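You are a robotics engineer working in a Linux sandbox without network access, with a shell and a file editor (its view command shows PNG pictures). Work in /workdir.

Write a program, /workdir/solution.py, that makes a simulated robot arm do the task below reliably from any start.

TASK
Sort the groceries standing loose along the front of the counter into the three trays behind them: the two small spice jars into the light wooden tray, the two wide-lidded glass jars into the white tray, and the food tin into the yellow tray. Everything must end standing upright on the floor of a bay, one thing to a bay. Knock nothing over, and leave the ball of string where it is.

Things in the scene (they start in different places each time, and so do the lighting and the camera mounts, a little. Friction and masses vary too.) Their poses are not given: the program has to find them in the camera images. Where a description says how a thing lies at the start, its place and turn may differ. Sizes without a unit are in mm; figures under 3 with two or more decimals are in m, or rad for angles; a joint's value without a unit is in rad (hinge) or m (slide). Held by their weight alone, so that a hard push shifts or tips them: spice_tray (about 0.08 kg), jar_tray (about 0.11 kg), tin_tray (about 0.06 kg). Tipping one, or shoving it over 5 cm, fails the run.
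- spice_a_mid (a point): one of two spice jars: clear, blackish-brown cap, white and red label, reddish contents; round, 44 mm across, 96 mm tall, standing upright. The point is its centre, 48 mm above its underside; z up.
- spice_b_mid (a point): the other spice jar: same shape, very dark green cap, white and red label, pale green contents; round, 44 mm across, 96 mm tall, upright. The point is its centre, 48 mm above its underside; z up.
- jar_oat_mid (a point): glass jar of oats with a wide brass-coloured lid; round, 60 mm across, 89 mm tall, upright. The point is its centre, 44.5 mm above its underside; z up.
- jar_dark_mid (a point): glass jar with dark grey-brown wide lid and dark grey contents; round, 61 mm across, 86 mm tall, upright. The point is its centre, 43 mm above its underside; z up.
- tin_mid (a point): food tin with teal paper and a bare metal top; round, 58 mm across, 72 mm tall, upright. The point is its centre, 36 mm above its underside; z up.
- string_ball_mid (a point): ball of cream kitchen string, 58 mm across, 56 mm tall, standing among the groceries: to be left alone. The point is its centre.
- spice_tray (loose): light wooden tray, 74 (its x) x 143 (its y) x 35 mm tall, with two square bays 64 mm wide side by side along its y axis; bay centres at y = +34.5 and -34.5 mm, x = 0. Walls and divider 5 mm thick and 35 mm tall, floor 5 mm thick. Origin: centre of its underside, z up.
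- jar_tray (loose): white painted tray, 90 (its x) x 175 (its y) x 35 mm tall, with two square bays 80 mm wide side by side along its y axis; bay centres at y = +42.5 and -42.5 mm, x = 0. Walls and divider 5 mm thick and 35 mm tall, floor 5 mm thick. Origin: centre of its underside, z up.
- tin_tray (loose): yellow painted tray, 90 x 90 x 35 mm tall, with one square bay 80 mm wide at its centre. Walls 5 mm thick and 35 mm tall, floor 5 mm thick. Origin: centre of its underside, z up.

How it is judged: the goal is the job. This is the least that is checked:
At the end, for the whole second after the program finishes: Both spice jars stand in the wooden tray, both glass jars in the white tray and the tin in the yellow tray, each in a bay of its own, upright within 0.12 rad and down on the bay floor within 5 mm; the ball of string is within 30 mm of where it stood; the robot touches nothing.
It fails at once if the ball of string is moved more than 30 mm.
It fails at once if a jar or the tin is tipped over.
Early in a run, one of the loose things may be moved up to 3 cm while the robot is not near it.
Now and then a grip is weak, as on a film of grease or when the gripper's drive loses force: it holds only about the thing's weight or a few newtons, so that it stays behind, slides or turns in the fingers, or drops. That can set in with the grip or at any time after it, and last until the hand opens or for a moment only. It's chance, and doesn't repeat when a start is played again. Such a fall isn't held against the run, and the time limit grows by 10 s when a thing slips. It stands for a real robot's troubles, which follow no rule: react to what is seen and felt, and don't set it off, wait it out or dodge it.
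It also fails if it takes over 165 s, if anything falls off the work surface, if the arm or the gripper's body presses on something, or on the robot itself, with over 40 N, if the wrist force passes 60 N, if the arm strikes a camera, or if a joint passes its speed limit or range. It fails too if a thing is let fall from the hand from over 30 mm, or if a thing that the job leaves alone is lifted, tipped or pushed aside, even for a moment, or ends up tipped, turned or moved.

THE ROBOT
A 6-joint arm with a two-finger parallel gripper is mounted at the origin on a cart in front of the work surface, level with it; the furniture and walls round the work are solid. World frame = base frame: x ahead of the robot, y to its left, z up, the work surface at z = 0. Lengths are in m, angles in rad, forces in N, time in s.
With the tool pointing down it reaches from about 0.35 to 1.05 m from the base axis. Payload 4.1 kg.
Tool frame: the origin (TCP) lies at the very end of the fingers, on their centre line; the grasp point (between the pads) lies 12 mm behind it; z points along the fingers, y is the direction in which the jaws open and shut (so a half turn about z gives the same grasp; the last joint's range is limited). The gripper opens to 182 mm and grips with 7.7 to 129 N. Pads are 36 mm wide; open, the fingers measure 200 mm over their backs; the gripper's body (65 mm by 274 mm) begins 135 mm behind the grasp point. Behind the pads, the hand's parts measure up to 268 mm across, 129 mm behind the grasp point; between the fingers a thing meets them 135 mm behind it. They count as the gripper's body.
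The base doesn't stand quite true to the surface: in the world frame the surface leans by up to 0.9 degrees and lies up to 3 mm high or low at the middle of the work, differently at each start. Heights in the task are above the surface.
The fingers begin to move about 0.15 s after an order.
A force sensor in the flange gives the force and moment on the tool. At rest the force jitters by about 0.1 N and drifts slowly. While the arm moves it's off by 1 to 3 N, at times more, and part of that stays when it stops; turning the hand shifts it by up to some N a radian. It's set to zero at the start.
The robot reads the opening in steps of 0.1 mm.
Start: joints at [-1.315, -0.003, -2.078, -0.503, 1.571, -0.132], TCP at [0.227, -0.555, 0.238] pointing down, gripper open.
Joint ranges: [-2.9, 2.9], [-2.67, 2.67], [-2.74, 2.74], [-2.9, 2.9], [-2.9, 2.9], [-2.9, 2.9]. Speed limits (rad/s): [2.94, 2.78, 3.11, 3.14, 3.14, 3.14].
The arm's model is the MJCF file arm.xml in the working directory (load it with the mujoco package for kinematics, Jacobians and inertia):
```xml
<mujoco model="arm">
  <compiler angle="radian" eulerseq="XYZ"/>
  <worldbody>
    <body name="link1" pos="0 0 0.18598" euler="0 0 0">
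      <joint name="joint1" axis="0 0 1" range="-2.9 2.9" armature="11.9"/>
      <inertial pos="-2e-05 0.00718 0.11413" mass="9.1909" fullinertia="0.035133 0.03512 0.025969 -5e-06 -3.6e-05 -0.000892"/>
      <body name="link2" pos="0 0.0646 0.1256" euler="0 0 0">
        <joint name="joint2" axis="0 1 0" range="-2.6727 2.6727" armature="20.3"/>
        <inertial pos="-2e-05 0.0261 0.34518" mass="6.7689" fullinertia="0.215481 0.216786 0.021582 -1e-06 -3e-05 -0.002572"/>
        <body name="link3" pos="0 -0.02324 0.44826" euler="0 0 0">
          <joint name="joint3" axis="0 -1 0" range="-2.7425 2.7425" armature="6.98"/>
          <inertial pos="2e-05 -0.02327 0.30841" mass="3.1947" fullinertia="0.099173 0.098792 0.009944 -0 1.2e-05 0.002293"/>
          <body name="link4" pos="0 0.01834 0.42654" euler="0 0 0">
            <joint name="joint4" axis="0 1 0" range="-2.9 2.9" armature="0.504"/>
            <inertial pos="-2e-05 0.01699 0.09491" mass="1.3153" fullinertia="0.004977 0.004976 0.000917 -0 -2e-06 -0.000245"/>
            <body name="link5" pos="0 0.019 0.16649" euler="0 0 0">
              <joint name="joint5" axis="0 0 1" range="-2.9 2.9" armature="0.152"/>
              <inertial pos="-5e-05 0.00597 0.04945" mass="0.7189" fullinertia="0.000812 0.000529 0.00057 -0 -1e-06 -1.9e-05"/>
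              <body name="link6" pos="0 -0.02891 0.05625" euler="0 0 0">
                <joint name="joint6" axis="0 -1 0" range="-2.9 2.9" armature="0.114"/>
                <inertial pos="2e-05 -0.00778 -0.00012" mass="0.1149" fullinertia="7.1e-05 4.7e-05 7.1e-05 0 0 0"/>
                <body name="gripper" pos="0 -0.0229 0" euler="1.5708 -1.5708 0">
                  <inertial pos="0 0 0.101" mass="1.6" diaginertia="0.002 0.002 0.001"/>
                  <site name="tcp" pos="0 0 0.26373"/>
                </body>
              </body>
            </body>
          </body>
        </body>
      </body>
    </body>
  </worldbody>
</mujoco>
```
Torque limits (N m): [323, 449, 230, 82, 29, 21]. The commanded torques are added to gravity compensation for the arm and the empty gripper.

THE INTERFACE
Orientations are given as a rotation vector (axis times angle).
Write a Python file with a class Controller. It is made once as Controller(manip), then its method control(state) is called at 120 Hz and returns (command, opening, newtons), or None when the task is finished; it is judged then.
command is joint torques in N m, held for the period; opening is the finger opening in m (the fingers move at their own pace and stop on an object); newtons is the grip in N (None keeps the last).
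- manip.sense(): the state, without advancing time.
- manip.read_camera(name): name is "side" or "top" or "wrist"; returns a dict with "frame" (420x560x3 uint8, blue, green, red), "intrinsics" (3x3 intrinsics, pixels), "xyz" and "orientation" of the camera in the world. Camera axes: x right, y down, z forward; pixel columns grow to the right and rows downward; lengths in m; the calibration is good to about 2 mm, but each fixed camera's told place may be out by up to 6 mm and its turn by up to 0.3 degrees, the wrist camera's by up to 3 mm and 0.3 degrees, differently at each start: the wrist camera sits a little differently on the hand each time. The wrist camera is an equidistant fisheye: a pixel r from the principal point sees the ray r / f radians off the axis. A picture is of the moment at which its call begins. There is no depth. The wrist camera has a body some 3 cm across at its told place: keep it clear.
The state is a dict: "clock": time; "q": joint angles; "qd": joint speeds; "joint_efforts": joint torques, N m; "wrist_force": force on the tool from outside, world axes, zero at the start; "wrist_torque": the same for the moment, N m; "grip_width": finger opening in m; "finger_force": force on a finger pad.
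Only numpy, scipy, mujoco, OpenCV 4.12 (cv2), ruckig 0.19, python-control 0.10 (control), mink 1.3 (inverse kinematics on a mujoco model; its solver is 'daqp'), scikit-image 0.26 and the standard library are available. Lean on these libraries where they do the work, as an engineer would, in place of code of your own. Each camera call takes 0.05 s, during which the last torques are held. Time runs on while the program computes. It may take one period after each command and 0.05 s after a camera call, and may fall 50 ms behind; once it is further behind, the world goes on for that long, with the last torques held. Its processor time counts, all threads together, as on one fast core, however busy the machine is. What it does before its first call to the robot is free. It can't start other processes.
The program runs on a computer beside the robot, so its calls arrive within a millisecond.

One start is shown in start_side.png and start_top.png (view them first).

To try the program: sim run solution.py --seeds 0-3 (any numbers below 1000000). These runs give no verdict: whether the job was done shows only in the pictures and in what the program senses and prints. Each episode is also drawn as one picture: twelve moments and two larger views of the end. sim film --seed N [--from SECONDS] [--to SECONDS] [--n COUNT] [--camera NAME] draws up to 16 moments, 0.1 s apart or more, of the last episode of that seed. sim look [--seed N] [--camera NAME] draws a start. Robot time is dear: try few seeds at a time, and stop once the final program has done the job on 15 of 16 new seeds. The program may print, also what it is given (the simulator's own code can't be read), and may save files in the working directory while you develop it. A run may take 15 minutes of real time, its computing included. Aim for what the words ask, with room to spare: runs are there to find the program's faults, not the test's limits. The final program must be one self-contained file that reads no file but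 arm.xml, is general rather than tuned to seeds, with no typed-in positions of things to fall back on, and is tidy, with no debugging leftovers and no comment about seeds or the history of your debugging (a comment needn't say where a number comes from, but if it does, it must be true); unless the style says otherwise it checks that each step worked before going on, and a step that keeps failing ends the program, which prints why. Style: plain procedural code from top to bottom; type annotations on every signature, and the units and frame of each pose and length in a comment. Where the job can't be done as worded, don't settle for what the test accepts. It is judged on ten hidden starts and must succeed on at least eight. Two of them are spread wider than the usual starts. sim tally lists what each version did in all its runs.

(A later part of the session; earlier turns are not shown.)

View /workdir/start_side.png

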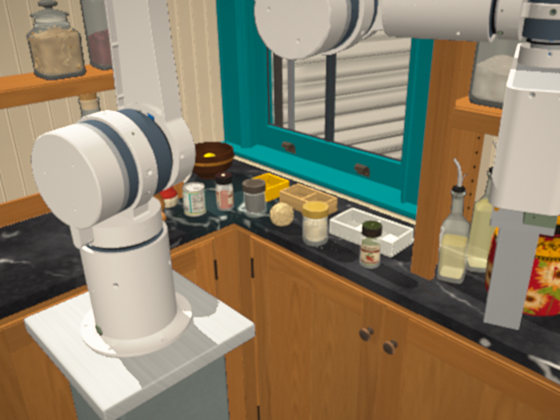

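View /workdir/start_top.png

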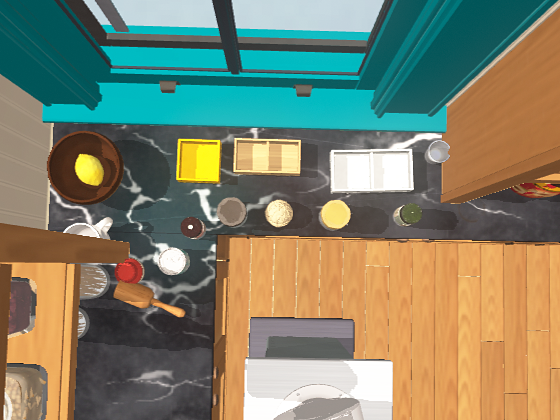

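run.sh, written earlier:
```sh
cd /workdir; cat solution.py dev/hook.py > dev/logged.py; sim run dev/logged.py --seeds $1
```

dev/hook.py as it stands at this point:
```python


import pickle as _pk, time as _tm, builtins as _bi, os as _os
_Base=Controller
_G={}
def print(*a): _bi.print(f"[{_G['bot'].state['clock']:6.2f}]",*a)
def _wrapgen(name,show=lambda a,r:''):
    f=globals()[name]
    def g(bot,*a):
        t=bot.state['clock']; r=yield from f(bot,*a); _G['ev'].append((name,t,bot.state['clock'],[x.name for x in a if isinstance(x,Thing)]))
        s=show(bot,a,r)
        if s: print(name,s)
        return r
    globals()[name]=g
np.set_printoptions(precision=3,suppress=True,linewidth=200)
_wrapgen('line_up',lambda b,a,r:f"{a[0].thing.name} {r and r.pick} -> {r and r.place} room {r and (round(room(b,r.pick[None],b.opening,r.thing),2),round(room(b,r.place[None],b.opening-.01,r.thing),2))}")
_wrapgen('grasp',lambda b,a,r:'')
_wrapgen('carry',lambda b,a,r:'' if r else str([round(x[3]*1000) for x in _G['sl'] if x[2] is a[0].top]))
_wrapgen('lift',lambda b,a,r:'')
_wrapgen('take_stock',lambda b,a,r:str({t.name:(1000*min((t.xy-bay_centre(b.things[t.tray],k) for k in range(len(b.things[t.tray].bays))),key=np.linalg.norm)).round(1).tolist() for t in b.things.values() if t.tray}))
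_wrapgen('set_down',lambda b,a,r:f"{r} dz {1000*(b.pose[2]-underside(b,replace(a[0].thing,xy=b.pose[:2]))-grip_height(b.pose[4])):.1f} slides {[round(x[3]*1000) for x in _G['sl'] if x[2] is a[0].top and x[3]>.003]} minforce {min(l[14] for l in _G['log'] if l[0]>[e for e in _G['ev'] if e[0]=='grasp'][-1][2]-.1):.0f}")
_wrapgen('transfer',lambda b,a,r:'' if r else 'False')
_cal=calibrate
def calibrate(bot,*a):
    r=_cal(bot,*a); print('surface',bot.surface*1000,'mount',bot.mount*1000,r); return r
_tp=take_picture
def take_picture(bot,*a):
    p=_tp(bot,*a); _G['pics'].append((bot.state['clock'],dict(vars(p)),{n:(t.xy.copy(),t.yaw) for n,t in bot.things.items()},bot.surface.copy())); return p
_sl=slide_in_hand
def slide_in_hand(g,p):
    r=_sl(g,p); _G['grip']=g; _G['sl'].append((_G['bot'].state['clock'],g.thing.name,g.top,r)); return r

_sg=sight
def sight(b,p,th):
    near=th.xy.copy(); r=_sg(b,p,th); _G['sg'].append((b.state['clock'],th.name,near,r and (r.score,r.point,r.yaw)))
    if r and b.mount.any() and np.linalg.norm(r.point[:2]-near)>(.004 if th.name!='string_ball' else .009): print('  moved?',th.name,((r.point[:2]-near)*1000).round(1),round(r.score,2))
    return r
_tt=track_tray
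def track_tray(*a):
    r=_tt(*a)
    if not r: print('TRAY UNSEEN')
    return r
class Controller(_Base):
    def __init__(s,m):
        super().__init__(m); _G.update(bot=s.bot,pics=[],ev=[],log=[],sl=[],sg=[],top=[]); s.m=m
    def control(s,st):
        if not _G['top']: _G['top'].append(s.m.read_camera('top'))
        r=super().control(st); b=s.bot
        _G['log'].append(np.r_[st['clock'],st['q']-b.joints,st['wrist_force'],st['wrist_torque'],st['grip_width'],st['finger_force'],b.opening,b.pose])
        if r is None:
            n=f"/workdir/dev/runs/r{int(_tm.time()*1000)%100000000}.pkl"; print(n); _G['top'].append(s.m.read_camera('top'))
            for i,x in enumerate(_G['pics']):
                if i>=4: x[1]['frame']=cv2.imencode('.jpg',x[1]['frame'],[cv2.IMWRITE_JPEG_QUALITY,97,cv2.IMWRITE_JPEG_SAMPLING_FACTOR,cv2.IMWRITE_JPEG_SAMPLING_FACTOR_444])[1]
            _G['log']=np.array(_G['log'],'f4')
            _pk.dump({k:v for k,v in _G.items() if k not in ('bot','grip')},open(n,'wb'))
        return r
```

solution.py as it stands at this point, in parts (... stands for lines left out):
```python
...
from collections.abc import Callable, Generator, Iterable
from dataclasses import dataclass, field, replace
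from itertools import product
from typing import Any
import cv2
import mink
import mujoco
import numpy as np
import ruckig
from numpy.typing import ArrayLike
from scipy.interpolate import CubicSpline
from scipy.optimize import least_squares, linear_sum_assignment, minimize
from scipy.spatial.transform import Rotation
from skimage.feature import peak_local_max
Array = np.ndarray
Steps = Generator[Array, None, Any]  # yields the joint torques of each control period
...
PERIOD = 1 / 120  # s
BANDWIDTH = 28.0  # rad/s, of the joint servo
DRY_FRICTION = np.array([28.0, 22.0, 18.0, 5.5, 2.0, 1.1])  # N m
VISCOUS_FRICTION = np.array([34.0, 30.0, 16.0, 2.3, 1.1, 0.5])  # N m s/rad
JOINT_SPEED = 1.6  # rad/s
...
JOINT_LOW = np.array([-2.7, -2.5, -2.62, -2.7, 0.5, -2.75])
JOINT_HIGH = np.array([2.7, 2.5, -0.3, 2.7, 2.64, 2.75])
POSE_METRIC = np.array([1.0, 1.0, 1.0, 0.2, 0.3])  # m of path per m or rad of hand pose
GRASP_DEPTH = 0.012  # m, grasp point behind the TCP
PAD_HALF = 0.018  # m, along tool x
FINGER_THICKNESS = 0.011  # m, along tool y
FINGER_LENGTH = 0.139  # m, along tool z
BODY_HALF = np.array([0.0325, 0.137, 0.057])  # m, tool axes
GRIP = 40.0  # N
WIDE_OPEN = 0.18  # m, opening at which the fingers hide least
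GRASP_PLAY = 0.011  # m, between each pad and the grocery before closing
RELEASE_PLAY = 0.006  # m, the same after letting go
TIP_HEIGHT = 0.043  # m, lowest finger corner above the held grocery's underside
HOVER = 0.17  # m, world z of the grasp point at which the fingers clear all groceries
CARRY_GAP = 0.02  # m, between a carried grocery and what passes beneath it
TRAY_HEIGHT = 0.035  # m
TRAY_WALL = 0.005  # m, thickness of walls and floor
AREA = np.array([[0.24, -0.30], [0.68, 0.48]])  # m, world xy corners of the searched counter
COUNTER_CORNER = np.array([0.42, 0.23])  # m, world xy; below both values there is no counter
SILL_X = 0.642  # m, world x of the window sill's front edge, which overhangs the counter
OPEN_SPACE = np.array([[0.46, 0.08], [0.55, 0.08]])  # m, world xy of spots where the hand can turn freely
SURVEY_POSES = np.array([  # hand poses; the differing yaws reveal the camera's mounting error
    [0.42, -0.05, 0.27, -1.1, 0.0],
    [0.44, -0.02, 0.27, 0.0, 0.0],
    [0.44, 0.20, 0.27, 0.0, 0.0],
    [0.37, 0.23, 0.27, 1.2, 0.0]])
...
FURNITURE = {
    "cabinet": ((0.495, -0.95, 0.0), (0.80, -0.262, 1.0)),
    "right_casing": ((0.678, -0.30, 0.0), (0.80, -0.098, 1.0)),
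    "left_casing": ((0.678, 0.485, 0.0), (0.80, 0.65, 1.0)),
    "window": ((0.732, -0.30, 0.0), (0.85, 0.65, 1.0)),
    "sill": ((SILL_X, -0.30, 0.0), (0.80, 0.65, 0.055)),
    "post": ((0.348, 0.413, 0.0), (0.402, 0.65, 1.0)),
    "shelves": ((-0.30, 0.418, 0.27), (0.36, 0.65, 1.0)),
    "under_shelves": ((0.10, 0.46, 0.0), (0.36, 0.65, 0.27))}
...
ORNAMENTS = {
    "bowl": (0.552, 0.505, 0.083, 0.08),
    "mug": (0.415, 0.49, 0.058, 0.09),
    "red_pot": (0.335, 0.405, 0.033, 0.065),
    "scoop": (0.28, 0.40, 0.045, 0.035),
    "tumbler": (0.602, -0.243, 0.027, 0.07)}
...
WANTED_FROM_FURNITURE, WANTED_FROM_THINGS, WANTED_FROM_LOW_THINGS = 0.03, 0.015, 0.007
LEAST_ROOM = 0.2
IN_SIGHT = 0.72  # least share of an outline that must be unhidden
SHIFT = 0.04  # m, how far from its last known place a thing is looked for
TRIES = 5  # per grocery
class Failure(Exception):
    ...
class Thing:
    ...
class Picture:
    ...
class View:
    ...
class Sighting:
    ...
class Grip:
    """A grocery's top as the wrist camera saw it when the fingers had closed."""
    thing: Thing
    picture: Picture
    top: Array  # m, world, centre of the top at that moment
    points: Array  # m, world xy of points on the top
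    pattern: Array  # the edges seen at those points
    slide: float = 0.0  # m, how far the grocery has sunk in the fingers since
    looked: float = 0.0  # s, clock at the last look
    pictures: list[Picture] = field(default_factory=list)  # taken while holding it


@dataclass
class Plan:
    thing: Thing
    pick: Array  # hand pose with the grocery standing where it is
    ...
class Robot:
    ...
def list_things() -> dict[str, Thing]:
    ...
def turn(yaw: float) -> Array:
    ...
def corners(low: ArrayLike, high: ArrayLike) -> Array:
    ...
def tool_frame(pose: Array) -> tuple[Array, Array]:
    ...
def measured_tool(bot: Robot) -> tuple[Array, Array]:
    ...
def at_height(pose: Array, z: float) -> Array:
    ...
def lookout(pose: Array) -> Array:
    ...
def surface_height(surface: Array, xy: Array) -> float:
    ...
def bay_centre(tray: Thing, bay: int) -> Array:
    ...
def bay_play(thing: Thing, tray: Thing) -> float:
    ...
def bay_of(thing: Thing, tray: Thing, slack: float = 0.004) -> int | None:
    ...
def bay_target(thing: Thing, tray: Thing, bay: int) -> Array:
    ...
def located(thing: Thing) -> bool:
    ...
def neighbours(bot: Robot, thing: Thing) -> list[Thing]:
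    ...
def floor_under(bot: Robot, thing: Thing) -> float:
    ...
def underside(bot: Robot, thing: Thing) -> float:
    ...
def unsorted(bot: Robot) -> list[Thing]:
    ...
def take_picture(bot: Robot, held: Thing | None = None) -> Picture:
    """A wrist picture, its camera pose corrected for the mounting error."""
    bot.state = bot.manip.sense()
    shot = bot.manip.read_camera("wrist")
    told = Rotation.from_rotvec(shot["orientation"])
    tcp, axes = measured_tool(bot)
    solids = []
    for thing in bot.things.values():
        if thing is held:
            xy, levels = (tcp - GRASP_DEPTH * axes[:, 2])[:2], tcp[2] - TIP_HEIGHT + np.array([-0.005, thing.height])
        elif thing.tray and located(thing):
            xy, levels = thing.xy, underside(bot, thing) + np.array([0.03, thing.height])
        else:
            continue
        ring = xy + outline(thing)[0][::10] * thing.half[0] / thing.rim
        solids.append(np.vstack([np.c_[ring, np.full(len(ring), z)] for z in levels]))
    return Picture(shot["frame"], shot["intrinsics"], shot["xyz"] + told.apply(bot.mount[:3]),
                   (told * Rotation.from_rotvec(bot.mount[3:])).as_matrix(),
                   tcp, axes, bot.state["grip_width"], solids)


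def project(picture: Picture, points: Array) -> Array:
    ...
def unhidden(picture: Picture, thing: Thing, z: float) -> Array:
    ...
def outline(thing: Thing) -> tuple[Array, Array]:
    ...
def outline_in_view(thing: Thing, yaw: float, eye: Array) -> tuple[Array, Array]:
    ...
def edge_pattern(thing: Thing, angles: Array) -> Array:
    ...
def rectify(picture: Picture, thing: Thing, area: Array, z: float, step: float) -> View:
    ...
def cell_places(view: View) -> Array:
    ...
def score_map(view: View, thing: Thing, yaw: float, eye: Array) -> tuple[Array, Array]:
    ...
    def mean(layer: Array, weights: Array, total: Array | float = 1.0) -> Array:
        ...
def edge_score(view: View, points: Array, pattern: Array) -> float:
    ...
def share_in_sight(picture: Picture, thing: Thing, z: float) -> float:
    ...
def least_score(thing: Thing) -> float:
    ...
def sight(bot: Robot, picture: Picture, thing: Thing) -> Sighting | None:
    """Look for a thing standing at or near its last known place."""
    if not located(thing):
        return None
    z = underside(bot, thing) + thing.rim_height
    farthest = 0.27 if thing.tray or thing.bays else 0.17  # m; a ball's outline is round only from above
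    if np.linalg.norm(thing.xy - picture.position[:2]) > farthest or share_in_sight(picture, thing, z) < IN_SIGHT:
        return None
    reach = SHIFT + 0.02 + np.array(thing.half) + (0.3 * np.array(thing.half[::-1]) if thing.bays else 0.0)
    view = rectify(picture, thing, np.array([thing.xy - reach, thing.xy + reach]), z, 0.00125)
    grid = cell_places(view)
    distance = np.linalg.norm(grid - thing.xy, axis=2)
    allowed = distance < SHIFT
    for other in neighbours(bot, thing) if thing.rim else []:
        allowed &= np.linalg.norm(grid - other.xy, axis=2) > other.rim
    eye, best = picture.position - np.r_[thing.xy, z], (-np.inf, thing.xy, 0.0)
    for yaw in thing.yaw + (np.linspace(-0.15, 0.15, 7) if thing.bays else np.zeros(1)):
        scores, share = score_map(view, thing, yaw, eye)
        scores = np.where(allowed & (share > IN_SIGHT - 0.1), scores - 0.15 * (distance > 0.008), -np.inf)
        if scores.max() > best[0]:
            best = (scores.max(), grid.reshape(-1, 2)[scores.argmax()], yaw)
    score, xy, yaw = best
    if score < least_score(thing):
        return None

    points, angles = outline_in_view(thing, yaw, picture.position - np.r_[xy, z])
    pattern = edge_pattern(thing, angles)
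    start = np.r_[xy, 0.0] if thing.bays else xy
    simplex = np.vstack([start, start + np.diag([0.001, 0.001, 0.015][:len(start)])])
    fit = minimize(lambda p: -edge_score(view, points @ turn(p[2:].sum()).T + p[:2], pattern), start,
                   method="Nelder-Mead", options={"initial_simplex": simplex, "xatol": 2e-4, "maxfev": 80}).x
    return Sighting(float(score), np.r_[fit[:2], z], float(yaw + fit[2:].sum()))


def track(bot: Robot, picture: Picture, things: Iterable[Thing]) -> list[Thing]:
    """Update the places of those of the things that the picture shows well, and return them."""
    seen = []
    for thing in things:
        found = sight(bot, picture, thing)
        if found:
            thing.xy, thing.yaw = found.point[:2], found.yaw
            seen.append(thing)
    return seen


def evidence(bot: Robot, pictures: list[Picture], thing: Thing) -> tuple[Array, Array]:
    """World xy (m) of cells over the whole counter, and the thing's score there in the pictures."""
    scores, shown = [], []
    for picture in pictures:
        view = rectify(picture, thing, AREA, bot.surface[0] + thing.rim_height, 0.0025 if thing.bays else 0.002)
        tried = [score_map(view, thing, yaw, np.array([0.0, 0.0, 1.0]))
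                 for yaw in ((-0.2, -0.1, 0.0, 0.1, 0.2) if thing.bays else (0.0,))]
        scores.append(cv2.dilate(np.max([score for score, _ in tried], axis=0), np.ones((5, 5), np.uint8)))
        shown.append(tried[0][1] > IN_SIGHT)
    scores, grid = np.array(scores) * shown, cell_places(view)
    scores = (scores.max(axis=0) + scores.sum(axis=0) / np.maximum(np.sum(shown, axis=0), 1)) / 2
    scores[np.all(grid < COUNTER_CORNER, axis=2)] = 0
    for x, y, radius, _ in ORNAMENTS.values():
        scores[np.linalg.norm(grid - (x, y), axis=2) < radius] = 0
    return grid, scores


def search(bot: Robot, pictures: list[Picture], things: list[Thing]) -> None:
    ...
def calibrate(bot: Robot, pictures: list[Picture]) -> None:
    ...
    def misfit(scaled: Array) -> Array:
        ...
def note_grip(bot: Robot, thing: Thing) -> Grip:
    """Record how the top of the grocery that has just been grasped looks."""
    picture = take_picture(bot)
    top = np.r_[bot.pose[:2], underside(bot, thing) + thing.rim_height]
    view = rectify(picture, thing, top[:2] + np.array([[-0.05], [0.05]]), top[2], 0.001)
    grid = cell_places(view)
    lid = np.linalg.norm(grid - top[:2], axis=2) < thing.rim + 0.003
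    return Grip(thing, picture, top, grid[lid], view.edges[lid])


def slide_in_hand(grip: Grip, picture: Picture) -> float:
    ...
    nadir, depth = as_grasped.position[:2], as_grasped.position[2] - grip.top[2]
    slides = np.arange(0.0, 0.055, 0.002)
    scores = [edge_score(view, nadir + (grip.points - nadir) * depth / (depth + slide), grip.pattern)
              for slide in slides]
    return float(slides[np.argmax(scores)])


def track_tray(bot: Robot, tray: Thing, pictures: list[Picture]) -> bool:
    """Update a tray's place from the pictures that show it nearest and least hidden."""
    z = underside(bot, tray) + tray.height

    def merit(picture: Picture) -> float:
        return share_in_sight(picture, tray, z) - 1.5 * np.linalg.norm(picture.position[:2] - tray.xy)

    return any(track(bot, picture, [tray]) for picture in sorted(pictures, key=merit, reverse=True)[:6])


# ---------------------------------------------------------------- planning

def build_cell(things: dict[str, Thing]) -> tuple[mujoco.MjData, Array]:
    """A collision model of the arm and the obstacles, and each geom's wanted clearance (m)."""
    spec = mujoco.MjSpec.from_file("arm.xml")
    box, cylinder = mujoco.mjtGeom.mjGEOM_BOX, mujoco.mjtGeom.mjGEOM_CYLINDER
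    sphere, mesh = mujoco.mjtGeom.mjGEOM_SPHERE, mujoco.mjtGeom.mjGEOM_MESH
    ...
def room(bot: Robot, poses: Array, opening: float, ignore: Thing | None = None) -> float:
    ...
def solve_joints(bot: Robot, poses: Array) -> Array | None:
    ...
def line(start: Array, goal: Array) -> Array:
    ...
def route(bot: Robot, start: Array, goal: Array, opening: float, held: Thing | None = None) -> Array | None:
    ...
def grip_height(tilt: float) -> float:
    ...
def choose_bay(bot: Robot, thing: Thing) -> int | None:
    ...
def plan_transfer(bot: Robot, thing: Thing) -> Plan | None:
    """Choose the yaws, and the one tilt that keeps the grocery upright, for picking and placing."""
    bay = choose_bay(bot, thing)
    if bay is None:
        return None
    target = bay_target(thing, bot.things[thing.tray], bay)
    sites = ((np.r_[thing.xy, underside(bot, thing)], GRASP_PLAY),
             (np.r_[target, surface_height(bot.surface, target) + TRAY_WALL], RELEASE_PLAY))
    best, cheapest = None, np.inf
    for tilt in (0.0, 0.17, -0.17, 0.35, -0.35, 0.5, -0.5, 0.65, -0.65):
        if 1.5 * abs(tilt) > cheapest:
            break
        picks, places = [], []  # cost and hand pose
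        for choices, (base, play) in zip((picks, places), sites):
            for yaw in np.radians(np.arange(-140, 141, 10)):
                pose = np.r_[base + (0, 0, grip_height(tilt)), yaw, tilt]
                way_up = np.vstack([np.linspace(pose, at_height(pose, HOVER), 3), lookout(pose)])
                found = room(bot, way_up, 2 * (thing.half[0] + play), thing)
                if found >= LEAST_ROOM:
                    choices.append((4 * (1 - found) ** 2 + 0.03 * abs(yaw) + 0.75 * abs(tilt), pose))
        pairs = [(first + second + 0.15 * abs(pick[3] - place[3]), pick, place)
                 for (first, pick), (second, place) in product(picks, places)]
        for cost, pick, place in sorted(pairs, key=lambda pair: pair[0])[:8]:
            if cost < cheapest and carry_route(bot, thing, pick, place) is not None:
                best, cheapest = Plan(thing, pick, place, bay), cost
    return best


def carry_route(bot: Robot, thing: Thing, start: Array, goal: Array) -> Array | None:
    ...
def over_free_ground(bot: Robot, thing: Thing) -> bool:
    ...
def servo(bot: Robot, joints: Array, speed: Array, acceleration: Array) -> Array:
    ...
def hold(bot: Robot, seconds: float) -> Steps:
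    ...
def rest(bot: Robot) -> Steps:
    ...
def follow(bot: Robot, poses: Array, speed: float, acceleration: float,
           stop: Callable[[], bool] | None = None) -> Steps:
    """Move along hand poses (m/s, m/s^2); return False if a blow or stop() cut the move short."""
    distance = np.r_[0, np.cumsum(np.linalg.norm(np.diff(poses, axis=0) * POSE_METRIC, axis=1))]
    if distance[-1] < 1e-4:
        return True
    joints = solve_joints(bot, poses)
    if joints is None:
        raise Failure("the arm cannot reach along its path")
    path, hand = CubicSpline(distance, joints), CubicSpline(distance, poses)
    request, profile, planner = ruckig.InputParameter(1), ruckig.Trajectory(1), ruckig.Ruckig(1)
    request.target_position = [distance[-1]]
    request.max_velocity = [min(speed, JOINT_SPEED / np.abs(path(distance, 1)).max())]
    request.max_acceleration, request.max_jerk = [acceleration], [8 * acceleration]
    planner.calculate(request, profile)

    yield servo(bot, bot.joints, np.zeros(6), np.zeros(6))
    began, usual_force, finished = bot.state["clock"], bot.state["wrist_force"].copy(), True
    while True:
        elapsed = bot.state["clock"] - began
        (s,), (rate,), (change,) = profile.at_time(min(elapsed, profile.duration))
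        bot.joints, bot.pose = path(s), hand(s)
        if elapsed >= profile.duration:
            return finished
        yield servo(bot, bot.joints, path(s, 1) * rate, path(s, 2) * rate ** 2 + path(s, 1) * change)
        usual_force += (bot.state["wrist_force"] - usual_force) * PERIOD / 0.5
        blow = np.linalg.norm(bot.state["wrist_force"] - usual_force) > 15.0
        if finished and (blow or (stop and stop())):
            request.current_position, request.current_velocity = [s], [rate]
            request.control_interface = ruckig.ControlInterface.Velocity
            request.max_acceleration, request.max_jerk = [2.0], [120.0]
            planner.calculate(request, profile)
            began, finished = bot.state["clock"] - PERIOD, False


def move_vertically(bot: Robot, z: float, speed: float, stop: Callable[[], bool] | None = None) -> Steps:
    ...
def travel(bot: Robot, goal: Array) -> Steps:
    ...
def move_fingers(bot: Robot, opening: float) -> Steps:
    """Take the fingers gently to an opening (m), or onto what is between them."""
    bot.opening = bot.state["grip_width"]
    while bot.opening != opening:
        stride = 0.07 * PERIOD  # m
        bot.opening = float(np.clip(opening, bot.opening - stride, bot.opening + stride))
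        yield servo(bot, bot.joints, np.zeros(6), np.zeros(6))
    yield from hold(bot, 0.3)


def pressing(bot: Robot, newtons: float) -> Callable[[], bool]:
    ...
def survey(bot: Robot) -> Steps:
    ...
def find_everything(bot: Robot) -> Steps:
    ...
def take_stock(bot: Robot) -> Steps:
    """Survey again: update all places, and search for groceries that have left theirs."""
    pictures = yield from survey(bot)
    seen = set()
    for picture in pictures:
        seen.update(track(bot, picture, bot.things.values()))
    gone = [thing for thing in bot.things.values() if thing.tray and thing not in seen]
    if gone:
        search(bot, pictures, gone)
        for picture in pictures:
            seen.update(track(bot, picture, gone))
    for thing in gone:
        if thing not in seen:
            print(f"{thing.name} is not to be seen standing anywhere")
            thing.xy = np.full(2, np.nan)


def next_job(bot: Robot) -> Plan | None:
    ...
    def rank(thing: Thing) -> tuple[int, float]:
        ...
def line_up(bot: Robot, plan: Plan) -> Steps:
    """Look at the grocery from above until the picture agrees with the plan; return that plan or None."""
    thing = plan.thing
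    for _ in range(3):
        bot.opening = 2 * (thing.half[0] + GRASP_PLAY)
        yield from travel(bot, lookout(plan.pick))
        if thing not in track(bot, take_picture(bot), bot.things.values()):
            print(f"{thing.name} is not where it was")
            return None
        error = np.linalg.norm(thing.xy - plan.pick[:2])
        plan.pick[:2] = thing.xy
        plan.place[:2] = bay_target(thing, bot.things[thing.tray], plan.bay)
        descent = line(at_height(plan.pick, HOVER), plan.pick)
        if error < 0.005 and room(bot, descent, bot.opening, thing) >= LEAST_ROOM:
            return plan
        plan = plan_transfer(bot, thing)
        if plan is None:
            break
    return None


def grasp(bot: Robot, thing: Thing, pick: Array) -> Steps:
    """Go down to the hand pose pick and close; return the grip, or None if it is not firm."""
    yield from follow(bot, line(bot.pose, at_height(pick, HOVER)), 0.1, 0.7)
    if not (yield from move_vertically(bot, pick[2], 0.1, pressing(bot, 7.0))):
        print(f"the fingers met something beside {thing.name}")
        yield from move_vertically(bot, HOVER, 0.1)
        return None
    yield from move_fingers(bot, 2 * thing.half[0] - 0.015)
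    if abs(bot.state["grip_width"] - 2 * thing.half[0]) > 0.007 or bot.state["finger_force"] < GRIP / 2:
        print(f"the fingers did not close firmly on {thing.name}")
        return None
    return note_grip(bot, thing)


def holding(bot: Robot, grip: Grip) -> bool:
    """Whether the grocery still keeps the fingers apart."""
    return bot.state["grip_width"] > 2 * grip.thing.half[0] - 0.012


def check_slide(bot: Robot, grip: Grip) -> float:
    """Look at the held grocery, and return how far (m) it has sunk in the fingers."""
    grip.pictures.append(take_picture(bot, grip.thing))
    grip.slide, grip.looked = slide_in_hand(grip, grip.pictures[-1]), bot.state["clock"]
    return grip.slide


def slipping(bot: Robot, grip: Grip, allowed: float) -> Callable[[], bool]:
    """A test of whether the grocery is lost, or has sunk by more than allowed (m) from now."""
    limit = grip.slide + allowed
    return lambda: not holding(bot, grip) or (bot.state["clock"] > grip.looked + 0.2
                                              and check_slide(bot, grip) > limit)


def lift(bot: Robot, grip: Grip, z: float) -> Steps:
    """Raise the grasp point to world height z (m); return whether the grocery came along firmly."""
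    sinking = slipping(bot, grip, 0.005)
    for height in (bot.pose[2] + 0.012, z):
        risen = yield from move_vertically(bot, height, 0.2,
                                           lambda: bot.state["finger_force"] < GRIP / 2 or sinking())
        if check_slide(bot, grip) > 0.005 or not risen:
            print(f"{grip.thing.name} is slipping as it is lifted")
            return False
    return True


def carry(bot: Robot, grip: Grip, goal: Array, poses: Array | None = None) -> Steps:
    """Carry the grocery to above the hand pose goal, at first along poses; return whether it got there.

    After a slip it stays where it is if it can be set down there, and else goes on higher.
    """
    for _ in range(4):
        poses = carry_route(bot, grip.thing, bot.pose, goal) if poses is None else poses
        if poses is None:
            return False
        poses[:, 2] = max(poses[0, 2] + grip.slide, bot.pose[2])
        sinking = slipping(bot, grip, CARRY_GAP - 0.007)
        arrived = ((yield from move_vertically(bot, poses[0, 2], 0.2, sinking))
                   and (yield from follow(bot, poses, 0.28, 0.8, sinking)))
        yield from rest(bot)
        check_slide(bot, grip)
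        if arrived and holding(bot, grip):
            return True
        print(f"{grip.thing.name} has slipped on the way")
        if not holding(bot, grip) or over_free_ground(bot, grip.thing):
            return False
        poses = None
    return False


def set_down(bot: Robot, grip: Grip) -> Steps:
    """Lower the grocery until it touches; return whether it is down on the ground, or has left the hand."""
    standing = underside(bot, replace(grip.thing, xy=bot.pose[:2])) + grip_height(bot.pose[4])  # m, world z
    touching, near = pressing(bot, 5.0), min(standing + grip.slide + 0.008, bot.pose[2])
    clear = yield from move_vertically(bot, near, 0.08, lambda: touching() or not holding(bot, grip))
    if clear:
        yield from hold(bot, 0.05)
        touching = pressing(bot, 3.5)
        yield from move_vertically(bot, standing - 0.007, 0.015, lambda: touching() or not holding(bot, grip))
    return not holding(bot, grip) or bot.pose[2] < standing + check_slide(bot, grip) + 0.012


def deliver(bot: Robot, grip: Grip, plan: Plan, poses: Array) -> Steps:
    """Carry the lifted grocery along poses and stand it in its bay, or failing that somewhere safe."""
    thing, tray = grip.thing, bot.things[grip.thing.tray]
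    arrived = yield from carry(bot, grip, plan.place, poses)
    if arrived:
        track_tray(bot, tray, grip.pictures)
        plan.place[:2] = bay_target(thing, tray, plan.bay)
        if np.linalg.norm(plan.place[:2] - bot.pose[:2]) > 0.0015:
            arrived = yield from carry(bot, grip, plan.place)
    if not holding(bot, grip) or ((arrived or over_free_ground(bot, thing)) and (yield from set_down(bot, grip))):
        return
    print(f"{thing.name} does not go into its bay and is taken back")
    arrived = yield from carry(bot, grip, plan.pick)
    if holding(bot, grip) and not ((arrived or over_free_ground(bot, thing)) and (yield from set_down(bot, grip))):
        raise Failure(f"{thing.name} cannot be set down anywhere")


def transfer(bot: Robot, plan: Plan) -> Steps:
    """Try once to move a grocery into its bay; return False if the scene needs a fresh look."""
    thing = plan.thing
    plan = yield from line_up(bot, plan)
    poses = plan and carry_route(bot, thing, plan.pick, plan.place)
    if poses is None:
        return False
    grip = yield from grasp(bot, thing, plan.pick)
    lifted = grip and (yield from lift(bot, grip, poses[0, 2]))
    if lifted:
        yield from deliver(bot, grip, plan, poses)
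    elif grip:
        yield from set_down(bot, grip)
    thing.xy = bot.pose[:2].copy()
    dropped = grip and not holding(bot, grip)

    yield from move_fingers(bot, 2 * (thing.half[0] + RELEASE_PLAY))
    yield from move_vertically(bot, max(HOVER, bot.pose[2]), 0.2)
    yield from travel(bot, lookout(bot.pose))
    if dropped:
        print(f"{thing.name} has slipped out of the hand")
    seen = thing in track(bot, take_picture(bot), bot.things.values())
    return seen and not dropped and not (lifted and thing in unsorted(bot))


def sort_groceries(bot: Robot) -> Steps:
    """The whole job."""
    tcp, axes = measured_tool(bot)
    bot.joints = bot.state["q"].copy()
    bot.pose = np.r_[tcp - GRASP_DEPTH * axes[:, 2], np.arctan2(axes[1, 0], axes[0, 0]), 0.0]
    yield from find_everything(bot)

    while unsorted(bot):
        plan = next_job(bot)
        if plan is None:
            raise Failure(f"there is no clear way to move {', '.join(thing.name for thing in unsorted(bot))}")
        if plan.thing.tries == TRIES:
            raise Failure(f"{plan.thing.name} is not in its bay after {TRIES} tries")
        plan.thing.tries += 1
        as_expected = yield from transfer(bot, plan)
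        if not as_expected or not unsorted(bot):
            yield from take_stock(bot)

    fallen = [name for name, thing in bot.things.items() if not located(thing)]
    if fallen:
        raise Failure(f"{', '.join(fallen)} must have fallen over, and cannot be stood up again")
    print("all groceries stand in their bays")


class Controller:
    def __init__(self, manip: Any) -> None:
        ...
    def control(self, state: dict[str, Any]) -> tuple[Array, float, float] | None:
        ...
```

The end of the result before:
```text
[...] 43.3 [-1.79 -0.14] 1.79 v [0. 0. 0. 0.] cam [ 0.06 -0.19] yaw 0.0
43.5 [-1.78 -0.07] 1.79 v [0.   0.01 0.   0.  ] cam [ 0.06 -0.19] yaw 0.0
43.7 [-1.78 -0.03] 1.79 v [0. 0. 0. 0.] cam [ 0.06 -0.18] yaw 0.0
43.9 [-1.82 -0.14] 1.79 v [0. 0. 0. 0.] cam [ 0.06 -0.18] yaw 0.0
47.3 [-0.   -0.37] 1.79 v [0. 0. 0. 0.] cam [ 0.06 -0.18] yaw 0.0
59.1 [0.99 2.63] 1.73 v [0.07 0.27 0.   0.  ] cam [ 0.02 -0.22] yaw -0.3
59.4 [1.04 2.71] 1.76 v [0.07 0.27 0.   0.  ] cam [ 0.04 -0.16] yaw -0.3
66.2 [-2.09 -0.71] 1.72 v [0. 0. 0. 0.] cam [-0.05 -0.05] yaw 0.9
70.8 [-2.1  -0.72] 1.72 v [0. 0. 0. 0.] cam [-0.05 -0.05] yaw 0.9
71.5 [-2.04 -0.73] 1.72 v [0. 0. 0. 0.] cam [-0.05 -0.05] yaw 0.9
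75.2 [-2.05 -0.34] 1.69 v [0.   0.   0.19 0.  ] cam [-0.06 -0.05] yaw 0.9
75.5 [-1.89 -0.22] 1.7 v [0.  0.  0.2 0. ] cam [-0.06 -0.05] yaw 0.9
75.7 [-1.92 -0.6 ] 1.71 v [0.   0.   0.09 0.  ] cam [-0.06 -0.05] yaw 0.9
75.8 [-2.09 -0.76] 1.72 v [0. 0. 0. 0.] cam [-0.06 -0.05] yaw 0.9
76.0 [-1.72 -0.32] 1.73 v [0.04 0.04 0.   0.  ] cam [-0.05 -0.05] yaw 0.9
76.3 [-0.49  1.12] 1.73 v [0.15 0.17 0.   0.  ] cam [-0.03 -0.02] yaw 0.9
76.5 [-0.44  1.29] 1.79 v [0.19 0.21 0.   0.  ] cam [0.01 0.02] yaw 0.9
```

```bash
cd /workdir; python - <<'E'
s=open('solution.py').read()
def rep(a,b):
    global s
    assert a in s,a
    s=s.replace(a,b)
def between(a,b,new):
    global s
    i=s.index(a); j=s.index(b,i); s=s[:i]+new+s[j:]
between('def track_tray','# ---------------------------------------------------------------- planning','')
rep('''def evidence(''','''def best_sighting(bot: Robot, pictures: list[Picture], thing: Thing) -> Sighting | None:
    """Look for a thing in the pictures, first in those that show it nearest and least hidden."""
    if not located(thing):
        return None
    z = underside(bot, thing) + thing.rim_height

    def merit(picture: Picture) -> float:
        return share_in_sight(picture, thing, z) - 1.5 * np.linalg.norm(picture.position[:2] - thing.xy)

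    sightings = (sight(bot, picture, thing) for picture in sorted(pictures, key=merit, reverse=True)[:6])
    return next(filter(None, sightings), None)


def track(bot: Robot, pictures: list[Picture], things: Iterable[Thing], least_move: float = 0.0) -> list[Thing]:
    """Update the places of the things that have moved by least_move (m); return all those seen."""
    seen = []
    for thing in things:
        found = best_sighting(bot, pictures, thing)
        if found:
            seen.append(thing)
            if np.linalg.norm(found.point[:2] - thing.xy) >= least_move:
                thing.xy, thing.yaw = found.point[:2], found.yaw
    return seen


def evidence(''')
between('def track(bot: Robot, picture: Picture','def best_sighting','')
rep('''    if not located(thing):
        return None
    z = underside(bot, thing) + thing.rim_height
    farthest''','''    z = underside(bot, thing) + thing.rim_height
    farthest''')
between('    seen = set()','    for thing in gone:','''    seen = track(bot, pictures, bot.things.values())
    gone = [thing for thing in bot.things.values() if thing.tray and thing not in seen]
    if gone:
        search(bot, pictures, gone)
        seen += track(bot, pictures, gone)
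''')
rep('''        if thing not in track(bot, take_picture(bot), bot.things.values()):
            print(f"{thing.name} is not where it was")
''','''        loose = [other for other in bot.things.values() if not other.tray] + unsorted(bot)
        if thing not in track(bot, [take_picture(bot)], loose) or thing not in unsorted(bot):
            print(f"{thing.name} is not where it was")
''')
rep("seen = thing in track(bot, take_picture(bot), bot.things.values())","seen = thing in track(bot, [take_picture(bot)], [thing])")
rep('''        track_tray(bot, tray, grip.pictures)
''','''        track(bot, grip.pictures, [tray], 0.006)  # pictures taken in motion are a few mm out
''')
rep("np.radians(np.arange(-140, 141, 10)):","np.radians(np.arange(-140, 141, 10) + 3 * thing.tries):  # a retry grips a little turned")
# camera calls: fresh state afterwards, and never back to back
rep('''    tcp, axes = measured_tool(bot)
    solids = []''','''    tcp, axes = measured_tool(bot)
    bot.state = bot.manip.sense()
    solids = []''')
rep('''            request.current_position, request.current_velocity = [s], [rate]
''','''            began, elapsed = bot.state["clock"], min(bot.state["clock"] - began, profile.duration)
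            request.current_position, request.current_velocity, _ = profile.at_time(elapsed)
''')
rep('''            began, finished = bot.state["clock"] - PERIOD, False''','''            finished = False''')
between('def check_slide','def carry(bot','''def check_slide(bot: Robot, grip: Grip) -> float:
    """Look at the held grocery, and return how far (m) it has sunk in the fingers."""
    grip.pictures.append(take_picture(bot, grip.thing))
    grip.slide, grip.looked = slide_in_hand(grip, grip.pictures[-1]), bot.state["clock"]
    return grip.slide


def slipping(bot: Robot, grip: Grip, allowed: float) -> Callable[[], bool]:
    """A test of whether the grocery is lost, or has sunk by more than allowed (m) from now.

    The torques are frozen during a camera call, so the servo is given time between looks.
    """
    limit = grip.slide + allowed
    return lambda: not holding(bot, grip) or (bot.state["clock"] > grip.looked + 0.17
                                              and check_slide(bot, grip) > limit)


def lift(bot: Robot, grip: Grip, z: float) -> Steps:
    """Raise the grasp point to world height z (m); return whether the grocery came along firmly."""
    sinking = slipping(bot, grip, 0.007)
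    for height in (bot.pose[2] + 0.014, z):
        risen = yield from move_vertically(bot, height, 0.2,
                                           lambda: bot.state["finger_force"] < GRIP / 2 or sinking())
        yield from rest(bot)
        if check_slide(bot, grip) > 0.007 or not risen:
            print(f"{grip.thing.name} is slipping as it is lifted")
            return False
    return True


''')
rep("return Grip(thing, picture, top, grid[lid], view.edges[lid])","return Grip(thing, picture, top, grid[lid], view.edges[lid], bot.state[\"clock\"])")
rep('''    slide: float = 0.0  # m, how far the grocery has sunk in the fingers since
    looked: float = 0.0  # s, clock at the last look
''','''    looked: float  # s, clock at the last look
    slide: float = 0.0  # m, how far the grocery has sunk in the fingers
''')
between('def set_down','def deliver','''def set_down(bot: Robot, grip: Grip) -> Steps:
    """Lower the grocery until it touches; return whether it is down on the ground, or has left the hand."""
    standing = underside(bot, replace(grip.thing, xy=bot.pose[:2])) + grip_height(bot.pose[4])  # m, world z
    touching = pressing(bot, 6.0)
    for z, speed in ((standing + grip.slide + 0.008, 0.08), (standing - 0.007, 0.015)):
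        while bot.pose[2] > z + 0.001 and holding(bot, grip) and not touching():
            yield from move_vertically(bot, z, speed, lambda: touching() or not holding(bot, grip))
            yield from hold(bot, 0.1)  # a real touch is still felt at a standstill
    yield from rest(bot)
    return not holding(bot, grip) or bot.pose[2] < standing + check_slide(bot, grip) + 0.012


''')
rep('''    elif grip:
        yield from set_down(bot, grip)
''','''    elif grip and not (yield from set_down(bot, grip)):
        raise Failure(f"{thing.name} cannot be set down again")
''')
rep('''        print(f"the fingers did not close firmly on {thing.name}")
        return None
''','''        print(f"the fingers did not close firmly on {thing.name}")
        return None
    yield from rest(bot)
''')
rep('''    yield from hold(bot, 0.3)
''','''    yield from hold(bot, 0.25)
''')
open('solution.py','w').write(s)
s=open('dev/hook.py').read()
between("_tt=track_tray","class Controller","""_tr=track
def track(b,p,th,*a):
    r=_tr(b,p,th,*a)
    if a and not r: print('TRAY UNSEEN')
    return r
""")
rep("(.004 if","(.005 if")
open('dev/hook.py','w').write(s)
E
mv dev/runs/* dev/old/; bash dev/run.sh 8,40,41,42,43,44,45,46 2>&1 | grep -v drawn
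```

```text
seed 8: ran (78.54 s, 7.62 s of it while the program computed)
  peaks (forces smoothed over 0.04 s; joint_speed as a share of its limit): {'wrist_N': 9.06, 'joint_speed': 0.51}
  printed:
    [  6.42] surface [ 0.168  1.55  -0.561] mount [ 0.403  0.078  0.088 -0.669 -0.195 -1.482] None
    [ 12.71] line_up jar_dark [ 0.45  -0.121  0.055 -0.873  0.   ] -> [ 0.557 -0.126  0.06  -0.873  0.   ] room (1.0, 0.8)
    [ 20.36] set_down True dz -1.2 slides [] minforce 40
    [ 23.73] line_up jar_oat [ 0.45   0.183  0.055 -0.873  0.   ] -> [ 0.559 -0.041  0.06  -0.873  0.   ] room (1.0, 1.0)
    [ 32.54] set_down True dz -0.9 slides [] minforce 40
    [ 35.65] line_up tin [0.449 0.078 0.055 0.    0.   ] -> [0.569 0.079 0.06  0.    0.   ] room (1.0, 1.0)
    [ 43.28] set_down True dz -1.1 slides [] minforce 40
    [ 46.24] line_up spice_b [ 0.457 -0.022  0.055  0.     0.   ] -> [0.613 0.274 0.06  0.    0.   ] room (1.0, 0.7)
    [ 55.69] set_down True dz -7.0 slides [] minforce 26
    [ 59.67] line_up spice_a [ 0.337  0.317  0.055 -1.222  0.   ] -> [0.612 0.343 0.06  0.    0.   ] room (1.0, 0.52)
    [ 68.39] set_down True dz -2.3 slides [] minforce 40
    [ 76.68]   moved? jar_dark [-4.5  6.8] 1.4
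    [ 76.68] take_stock {'spice_a': [-0.3, -0.3], 'spice_b': [-6.1, -0.1], 'jar_oat': [-2.4, -0.9], 'jar_dark': [-2.1, 3.3], 'tin': [-1.5, 1.7]}
    [ 76.68] all groceries stand in their bays
    [ 76.68] /workdir/dev/runs/r24515303.pkl
seed 40: ran (85.7 s, 7.16 s of it while the program computed)
  peaks (forces smoothed over 0.04 s; joint_speed as a share of its limit): {'wrist_N': 8.75, 'joint_speed': 0.51}
  printed:
    [  6.42] surface [-1.65  -4.48  -8.621] mount [ 2.37   0.146 -0.691  0.518  1.718  2.448] None
    [ 13.08] line_up tin [ 0.359  0.281  0.052 -1.571  0.   ] -> [ 0.53  -0.129  0.06  -0.698  0.   ] room (1.0, 0.81)
    [ 25.07] set_down True dz -7.0 slides [] minforce 38
    [ 27.93] line_up spice_a [ 0.459 -0.005  0.054 -0.873  0.   ] -> [ 0.56  -0.002  0.059 -0.873  0.   ] room (1.0, 1.0)
    [ 35.54] set_down True dz -0.9 slides [] minforce 40
    [ 39.09] line_up spice_b [0.483 0.17  0.053 0.873 0.   ] -> [0.566 0.066 0.058 0.873 0.   ] room (1.0, 1.0)
    [ 41.77] the fingers did not close firmly on spice_b
    [ 44.05] line_up spice_b [0.483 0.17  0.053 0.925 0.   ] -> [0.566 0.066 0.058 0.925 0.   ] room (1.0, 1.0)
    [ 49.43] TRAY UNSEEN
    [ 51.42] set_down True dz -1.0 slides [] minforce 40
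    [ 54.81] line_up jar_oat [ 0.449 -0.133  0.055 -0.175  0.   ] -> [ 0.573  0.253  0.056 -0.175  0.   ] room (1.0, 1.0)
    [ 64.43] set_down True dz -0.6 slides [] minforce 40
    [ 67.50] line_up jar_dark [ 0.425  0.344  0.051 -0.873  0.   ] -> [ 0.577  0.338  0.056 -0.873  0.   ] room (1.0, 0.97)
    [ 75.22] set_down True dz -1.4 slides [] minforce 40
    [ 83.88]   moved? jar_oat [-4.  -3.7] 1.42
    [ 83.88] take_stock {'spice_a': [-1.3, -1.4], 'spice_b': [0.0, -0.6], 'jar_oat': [-4.3, -3.3], 'jar_dark': [0.3, 0.5], 'tin': [1.4, 0.1]}
    [ 83.88] all groceries stand in their bays
    [ 83.88] /workdir/dev/runs/r24534324.pkl
seed 41: ran (82.95 s, 7.83 s of it while the program computed)
  peaks (forces smoothed over 0.04 s; joint_speed as a share of its limit): {'wrist_N': 9.95, 'joint_speed': 0.51}
  printed:
    [  6.42] surface [  2.316   9.734 -16.453] mount [ 0.255  0.892  1.177 -1.28  -1.379  1.71 ] None
    [ 13.20] line_up spice_a [ 0.47   0.004  0.064 -1.396  0.35 ] -> [ 0.569 -0.155  0.073 -0.873  0.35 ] room (1.0, 0.79)
    [ 21.53] set_down True dz -1.5 slides [] minforce 40
    [ 25.38] line_up spice_b [ 0.459  0.202  0.055 -0.873  0.   ] -> [ 0.564 -0.086  0.066 -0.873  0.   ] room (1.0, 1.0)
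    [ 34.14] set_down True dz -1.7 slides [] minforce 40
    [ 37.73] line_up tin [ 0.449  0.299  0.054 -0.175  0.   ] -> [ 0.571  0.053  0.064 -0.175  0.   ] room (1.0, 1.0)
    [ 45.98] set_down True dz -1.7 slides [] minforce 40
    [ 50.53] line_up jar_oat [ 0.493 -0.192  0.062  2.094  0.   ] -> [0.571 0.189 0.062 2.269 0.   ] room (0.63, 1.0)
    [ 59.77] set_down True dz 0.2 slides [] minforce 40
    [ 64.55] line_up jar_dark [ 0.349  0.306  0.053 -1.047  0.   ] -> [ 0.57   0.276  0.06  -1.047  0.   ] room (1.0, 0.9)
    [ 72.45] set_down True dz -1.8 slides [] minforce 40
    [ 81.08] take_stock {'spice_a': [-0.2, 1.3], 'spice_b': [-2.1, 2.1], 'jar_oat': [-1.5, -0.0], 'jar_dark': [-2.3, -4.6], 'tin': [-1.1, -1.3]}
    [ 81.08] all groceries stand in their bays
    [ 81.08] /workdir/dev/runs/r24441242.pkl
seed 42: ran (82.84 s, 6.29 s of it while the program computed)
  peaks (forces smoothed over 0.04 s; joint_speed as a share of its limit): {'wrist_N': 13.07, 'joint_speed': 0.51}
  printed:
    [  6.42] surface [ 0.718 -2.765 -3.609] mount [ 0.609  0.639  0.456  0.3   -0.172  3.38 ] None
    [ 12.29] line_up tin [ 0.342  0.301  0.055 -1.047  0.   ] -> [ 0.563 -0.117  0.061 -0.873  0.   ] room (1.0, 0.91)
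    [ 22.45] set_down True dz -4.7 slides [] minforce 40
    [ 25.98] line_up jar_oat [0.422 0.192 0.055 0.    0.   ] -> [0.592 0.05  0.061 0.    0.   ] room (1.0, 1.0)
    [ 35.26] set_down True dz -1.7 slides [] minforce 40
    [ 38.60] line_up jar_dark [ 0.439  0.291  0.055 -0.698  0.   ] -> [ 0.587  0.135  0.06  -0.698  0.   ] room (1.0, 0.87)
    [ 46.58] set_down True dz -1.8 slides [] minforce 40
    [ 50.74] line_up spice_a [ 0.471 -0.174  0.057  1.396  0.   ] -> [0.562 0.26  0.06  1.396 0.   ] room (1.0, 0.98)
    [ 59.93] set_down True dz 4.9 slides [] minforce 40
    [ 63.77] line_up spice_b [ 0.452  0.099  0.056 -0.873  0.   ] -> [ 0.559  0.329  0.06  -0.873  0.   ] room (1.0, 0.97)
    [ 69.73] TRAY UNSEEN
    [ 72.55] set_down True dz -3.3 slides [] minforce 27
    [ 81.17] take_stock {'spice_a': [1.1, -0.6], 'spice_b': [0.7, 1.6], 'jar_oat': [2.6, 1.9], 'jar_dark': [-2.2, 2.4], 'tin': [-0.2, 0.6]}
    [ 81.17] all groceries stand in their bays
    [ 81.17] /workdir/dev/runs/r24494771.pkl
seed 43: ran (92.53 s, 6.96 s of it while the program computed)
  peaks (forces smoothed over 0.04 s; joint_speed as a share of its limit): {'wrist_N': 17.78, 'joint_speed': 0.51}
  printed:
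    [  6.42] surface [ 1.153  3.044 -2.37 ] mount [ 0.554  2.839  0.941 -1.723 -2.561 -0.456] None
    [ 11.75] line_up tin [0.452 0.286 0.056 2.443 0.   ] -> [ 0.586 -0.072  0.062  2.443  0.   ] room (0.89, 1.0)
    [ 18.24] TRAY UNSEEN
    [ 20.86] set_down True dz 0.9 slides [] minforce 40
    [ 25.15] line_up spice_b [ 0.48  -0.109  0.057 -0.349  0.   ] -> [ 0.587  0.046  0.062 -0.349  0.   ] room (1.0, 1.0)
    [ 28.25] spice_b is slipping as it is lifted
    [ 28.81] set_down True dz -0.5 slides [] minforce 8
    [ 31.21] line_up spice_b [ 0.481 -0.109  0.057 -0.471  0.   ] -> [ 0.587  0.046  0.062 -0.471  0.   ] room (1.0, 1.0)
    [ 39.88] set_down True dz -0.7 slides [] minforce 40
    [ 42.88] line_up spice_a [ 0.446  0.159  0.056 -0.873  0.   ] -> [ 0.582  0.115  0.061 -0.873  0.   ] room (1.0, 0.8)
    [ 51.60] set_down True dz 0.0 slides [] minforce 40
    [ 54.77] line_up jar_dark [ 0.458 -0.016  0.056  0.     0.   ] -> [0.58  0.257 0.061 0.    0.   ] room (1.0, 1.0)
    [ 64.18] set_down True dz -1.1 slides [] minforce 40
    [ 67.53] line_up jar_oat [0.459 0.082 0.056 0.873 0.   ] -> [0.584 0.342 0.061 0.873 0.   ] room (1.0, 0.73)
    [ 69.96] the fingers did not close firmly on jar_oat
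    [ 73.44] line_up jar_oat [ 0.458  0.082  0.056 -0.82   0.   ] -> [ 0.584  0.342  0.061 -0.82   0.   ] room (1.0, 0.85)
    [ 79.54] TRAY UNSEEN
    [ 82.23] set_down True dz -0.9 slides [] minforce 40
    [ 90.83]   moved? jar_dark [-5.1 -2.5] 1.63
    [ 90.83] take_stock {'spice_a': [0.4, 0.6], 'spice_b': [0.3, 0.1], 'jar_oat': [-0.2, -0.2], 'jar_dark': [-1.3, -3.0], 'tin': [-0.4, 0.0]}
    [ 90.83] all groceries stand in their bays
    [ 90.83] /workdir/dev/runs/r24697878.pkl
seed 44: ran (77.68 s, 7.63 s of it while the program computed)
  peaks (forces smoothed over 0.04 s; joint_speed as a share of its limit): {'wrist_N': 9.05, 'joint_speed': 0.51}
  printed:
    [  6.42] surface [ -0.483  -0.444 -14.641] mount [ 1.798 -0.516 -0.324  1.234 -0.825  2.703] None
    [ 12.47] line_up tin [ 0.459 -0.07   0.057  2.269  0.   ] -> [ 0.589 -0.07   0.062  2.443  0.   ] room (1.0, 0.99)
    [ 17.88] TRAY UNSEEN
    [ 19.73] set_down True dz 0.9 slides [] minforce 40
    [ 24.31] line_up spice_b [ 0.453 -0.156  0.058 -0.349  0.   ] -> [ 0.558  0.044  0.06  -0.349  0.   ] room (1.0, 1.0)
    [ 32.06] set_down True dz 1.0 slides [] minforce 40
    [ 35.76] line_up spice_a [ 0.427  0.365  0.053 -1.222 -0.17 ] -> [ 0.551  0.113  0.062 -1.222 -0.17 ] room (1.0, 0.92)
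    [ 44.63] set_down True dz 0.2 slides [] minforce 40
    [ 47.82] line_up jar_dark [0.451 0.196 0.053 0.    0.   ] -> [0.569 0.252 0.057 0.    0.   ] room (1.0, 1.0)
    [ 55.67] set_down True dz 0.7 slides [] minforce 40
    [ 59.09] line_up jar_oat [ 0.346  0.32   0.051 -1.222  0.   ] -> [ 0.573  0.335  0.056 -0.873  0.   ] room (1.0, 0.87)
    [ 67.01] set_down True dz 1.6 slides [] minforce 40
    [ 75.63] take_stock {'spice_a': [-0.2, 0.9], 'spice_b': [0.0, -1.4], 'jar_oat': [3.2, -1.7], 'jar_dark': [-2.5, -2.4], 'tin': [0.7, 0.5]}
    [ 75.63] all groceries stand in their bays
    [ 75.63] /workdir/dev/runs/r24704858.pkl
seed 45: ran (90.43 s, 8.41 s of it while the program computed)
  peaks (forces smoothed over 0.04 s; joint_speed as a share of its limit): {'wrist_N': 9.95, 'joint_speed': 0.51}
  printed:
    [  6.42] surface [-0.934 -2.079  4.859] mount [-0.019 -0.855 -0.598  0.657 -0.56   0.791] None
    [ 12.18] line_up spice_a [0.356 0.282 0.061 2.094 0.35 ] -> [ 0.595 -0.139  0.063 -0.698  0.35 ] room (1.0, 0.87)
    [ 14.88] the fingers did not close firmly on spice_a
    [ 20.58] line_up spice_a [ 0.355  0.284  0.062 -0.471 -0.5  ] -> [ 0.595 -0.139  0.065  2.147 -0.5  ] room (0.91, 1.0)
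    [ 31.12] set_down True dz 0.8 slides [] minforce 40
    [ 35.14] line_up spice_b [0.443 0.321 0.055 1.571 0.   ] -> [ 0.59  -0.07   0.058  2.443  0.   ] room (1.0, 0.81)
    [ 41.63] TRAY UNSEEN
    [ 43.52] set_down True dz 1.2 slides [] minforce 40
    [ 48.38] line_up jar_dark [ 0.471 -0.143  0.053 -0.349  0.   ] -> [ 0.568  0.06   0.059 -0.349  0.   ] room (1.0, 1.0)
    [ 56.57] set_down True dz -1.7 slides [] minforce 40
    [ 59.44] line_up jar_oat [ 0.456  0.071  0.054 -0.873  0.   ] -> [ 0.566  0.144  0.059 -0.873  0.   ] room (1.0, 1.0)
    [ 68.09] set_down True dz -1.1 slides [] minforce 40
    [ 71.93] line_up tin [ 0.454  0.405  0.058 -0.698 -0.17 ] -> [ 0.576  0.28   0.063 -0.349 -0.17 ] room (0.4, 1.0)
    [ 80.28] set_down True dz 0.1 slides [] minforce 40
    [ 88.54] take_stock {'spice_a': [1.4, 0.5], 'spice_b': [1.1, -0.2], 'jar_oat': [2.2, -0.7], 'jar_dark': [1.1, 0.5], 'tin': [0.5, -0.5]}
    [ 88.54] all groceries stand in their bays
    [ 88.54] /workdir/dev/runs/r24670360.pkl
seed 46: ran (79.46 s, 7.56 s of it while the program computed)
  peaks (forces smoothed over 0.04 s; joint_speed as a share of its limit): {'wrist_N': 10.35, 'joint_speed': 0.51}
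  printed:
    [  6.42] surface [-2.399  4.198 -9.901] mount [ 1.153  2.451 -0.585 -1.161 -0.576  3.464] None
    [ 13.21] line_up tin [ 0.367  0.281  0.053 -1.222  0.17 ] -> [ 0.569 -0.129  0.063 -0.873  0.17 ] room (1.0, 1.0)
    [ 22.86] set_down True dz -0.8 slides [] minforce 40
    [ 25.93] line_up jar_dark [ 0.458  0.071  0.053 -0.698  0.   ] -> [ 0.592  0.007  0.059 -0.524  0.   ] room (1.0, 1.0)
    [ 33.73] set_down True dz -0.7 slides [] minforce 40
    [ 36.83] line_up jar_oat [ 0.453  0.186  0.052 -0.698  0.   ] -> [ 0.588  0.093  0.058 -0.698  0.   ] room (1.0, 0.82)
    [ 44.85] set_down True dz -0.7 slides [] minforce 40
    [ 48.03] line_up spice_b [ 0.475 -0.132  0.055 -0.349  0.   ] -> [ 0.602  0.292  0.056 -0.349  0.   ] room (1.0, 1.0)
    [ 57.56] set_down True dz -0.4 slides [] minforce 40
    [ 60.68] line_up spice_a [0.478 0.314 0.05  0.    0.   ] -> [0.601 0.361 0.056 0.    0.   ] room (1.0, 0.57)
    [ 69.51] set_down True dz -0.6 slides [] minforce 40
    [ 77.81] take_stock {'spice_a': [0.8, 1.6], 'spice_b': [0.3, 0.8], 'jar_oat': [2.3, -0.2], 'jar_dark': [-2.5, -1.5], 'tin': [0.9, -0.4]}
    [ 77.81] all groceries stand in their bays
    [ 77.81] /workdir/dev/runs/r24696625.pkl
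8 run
```

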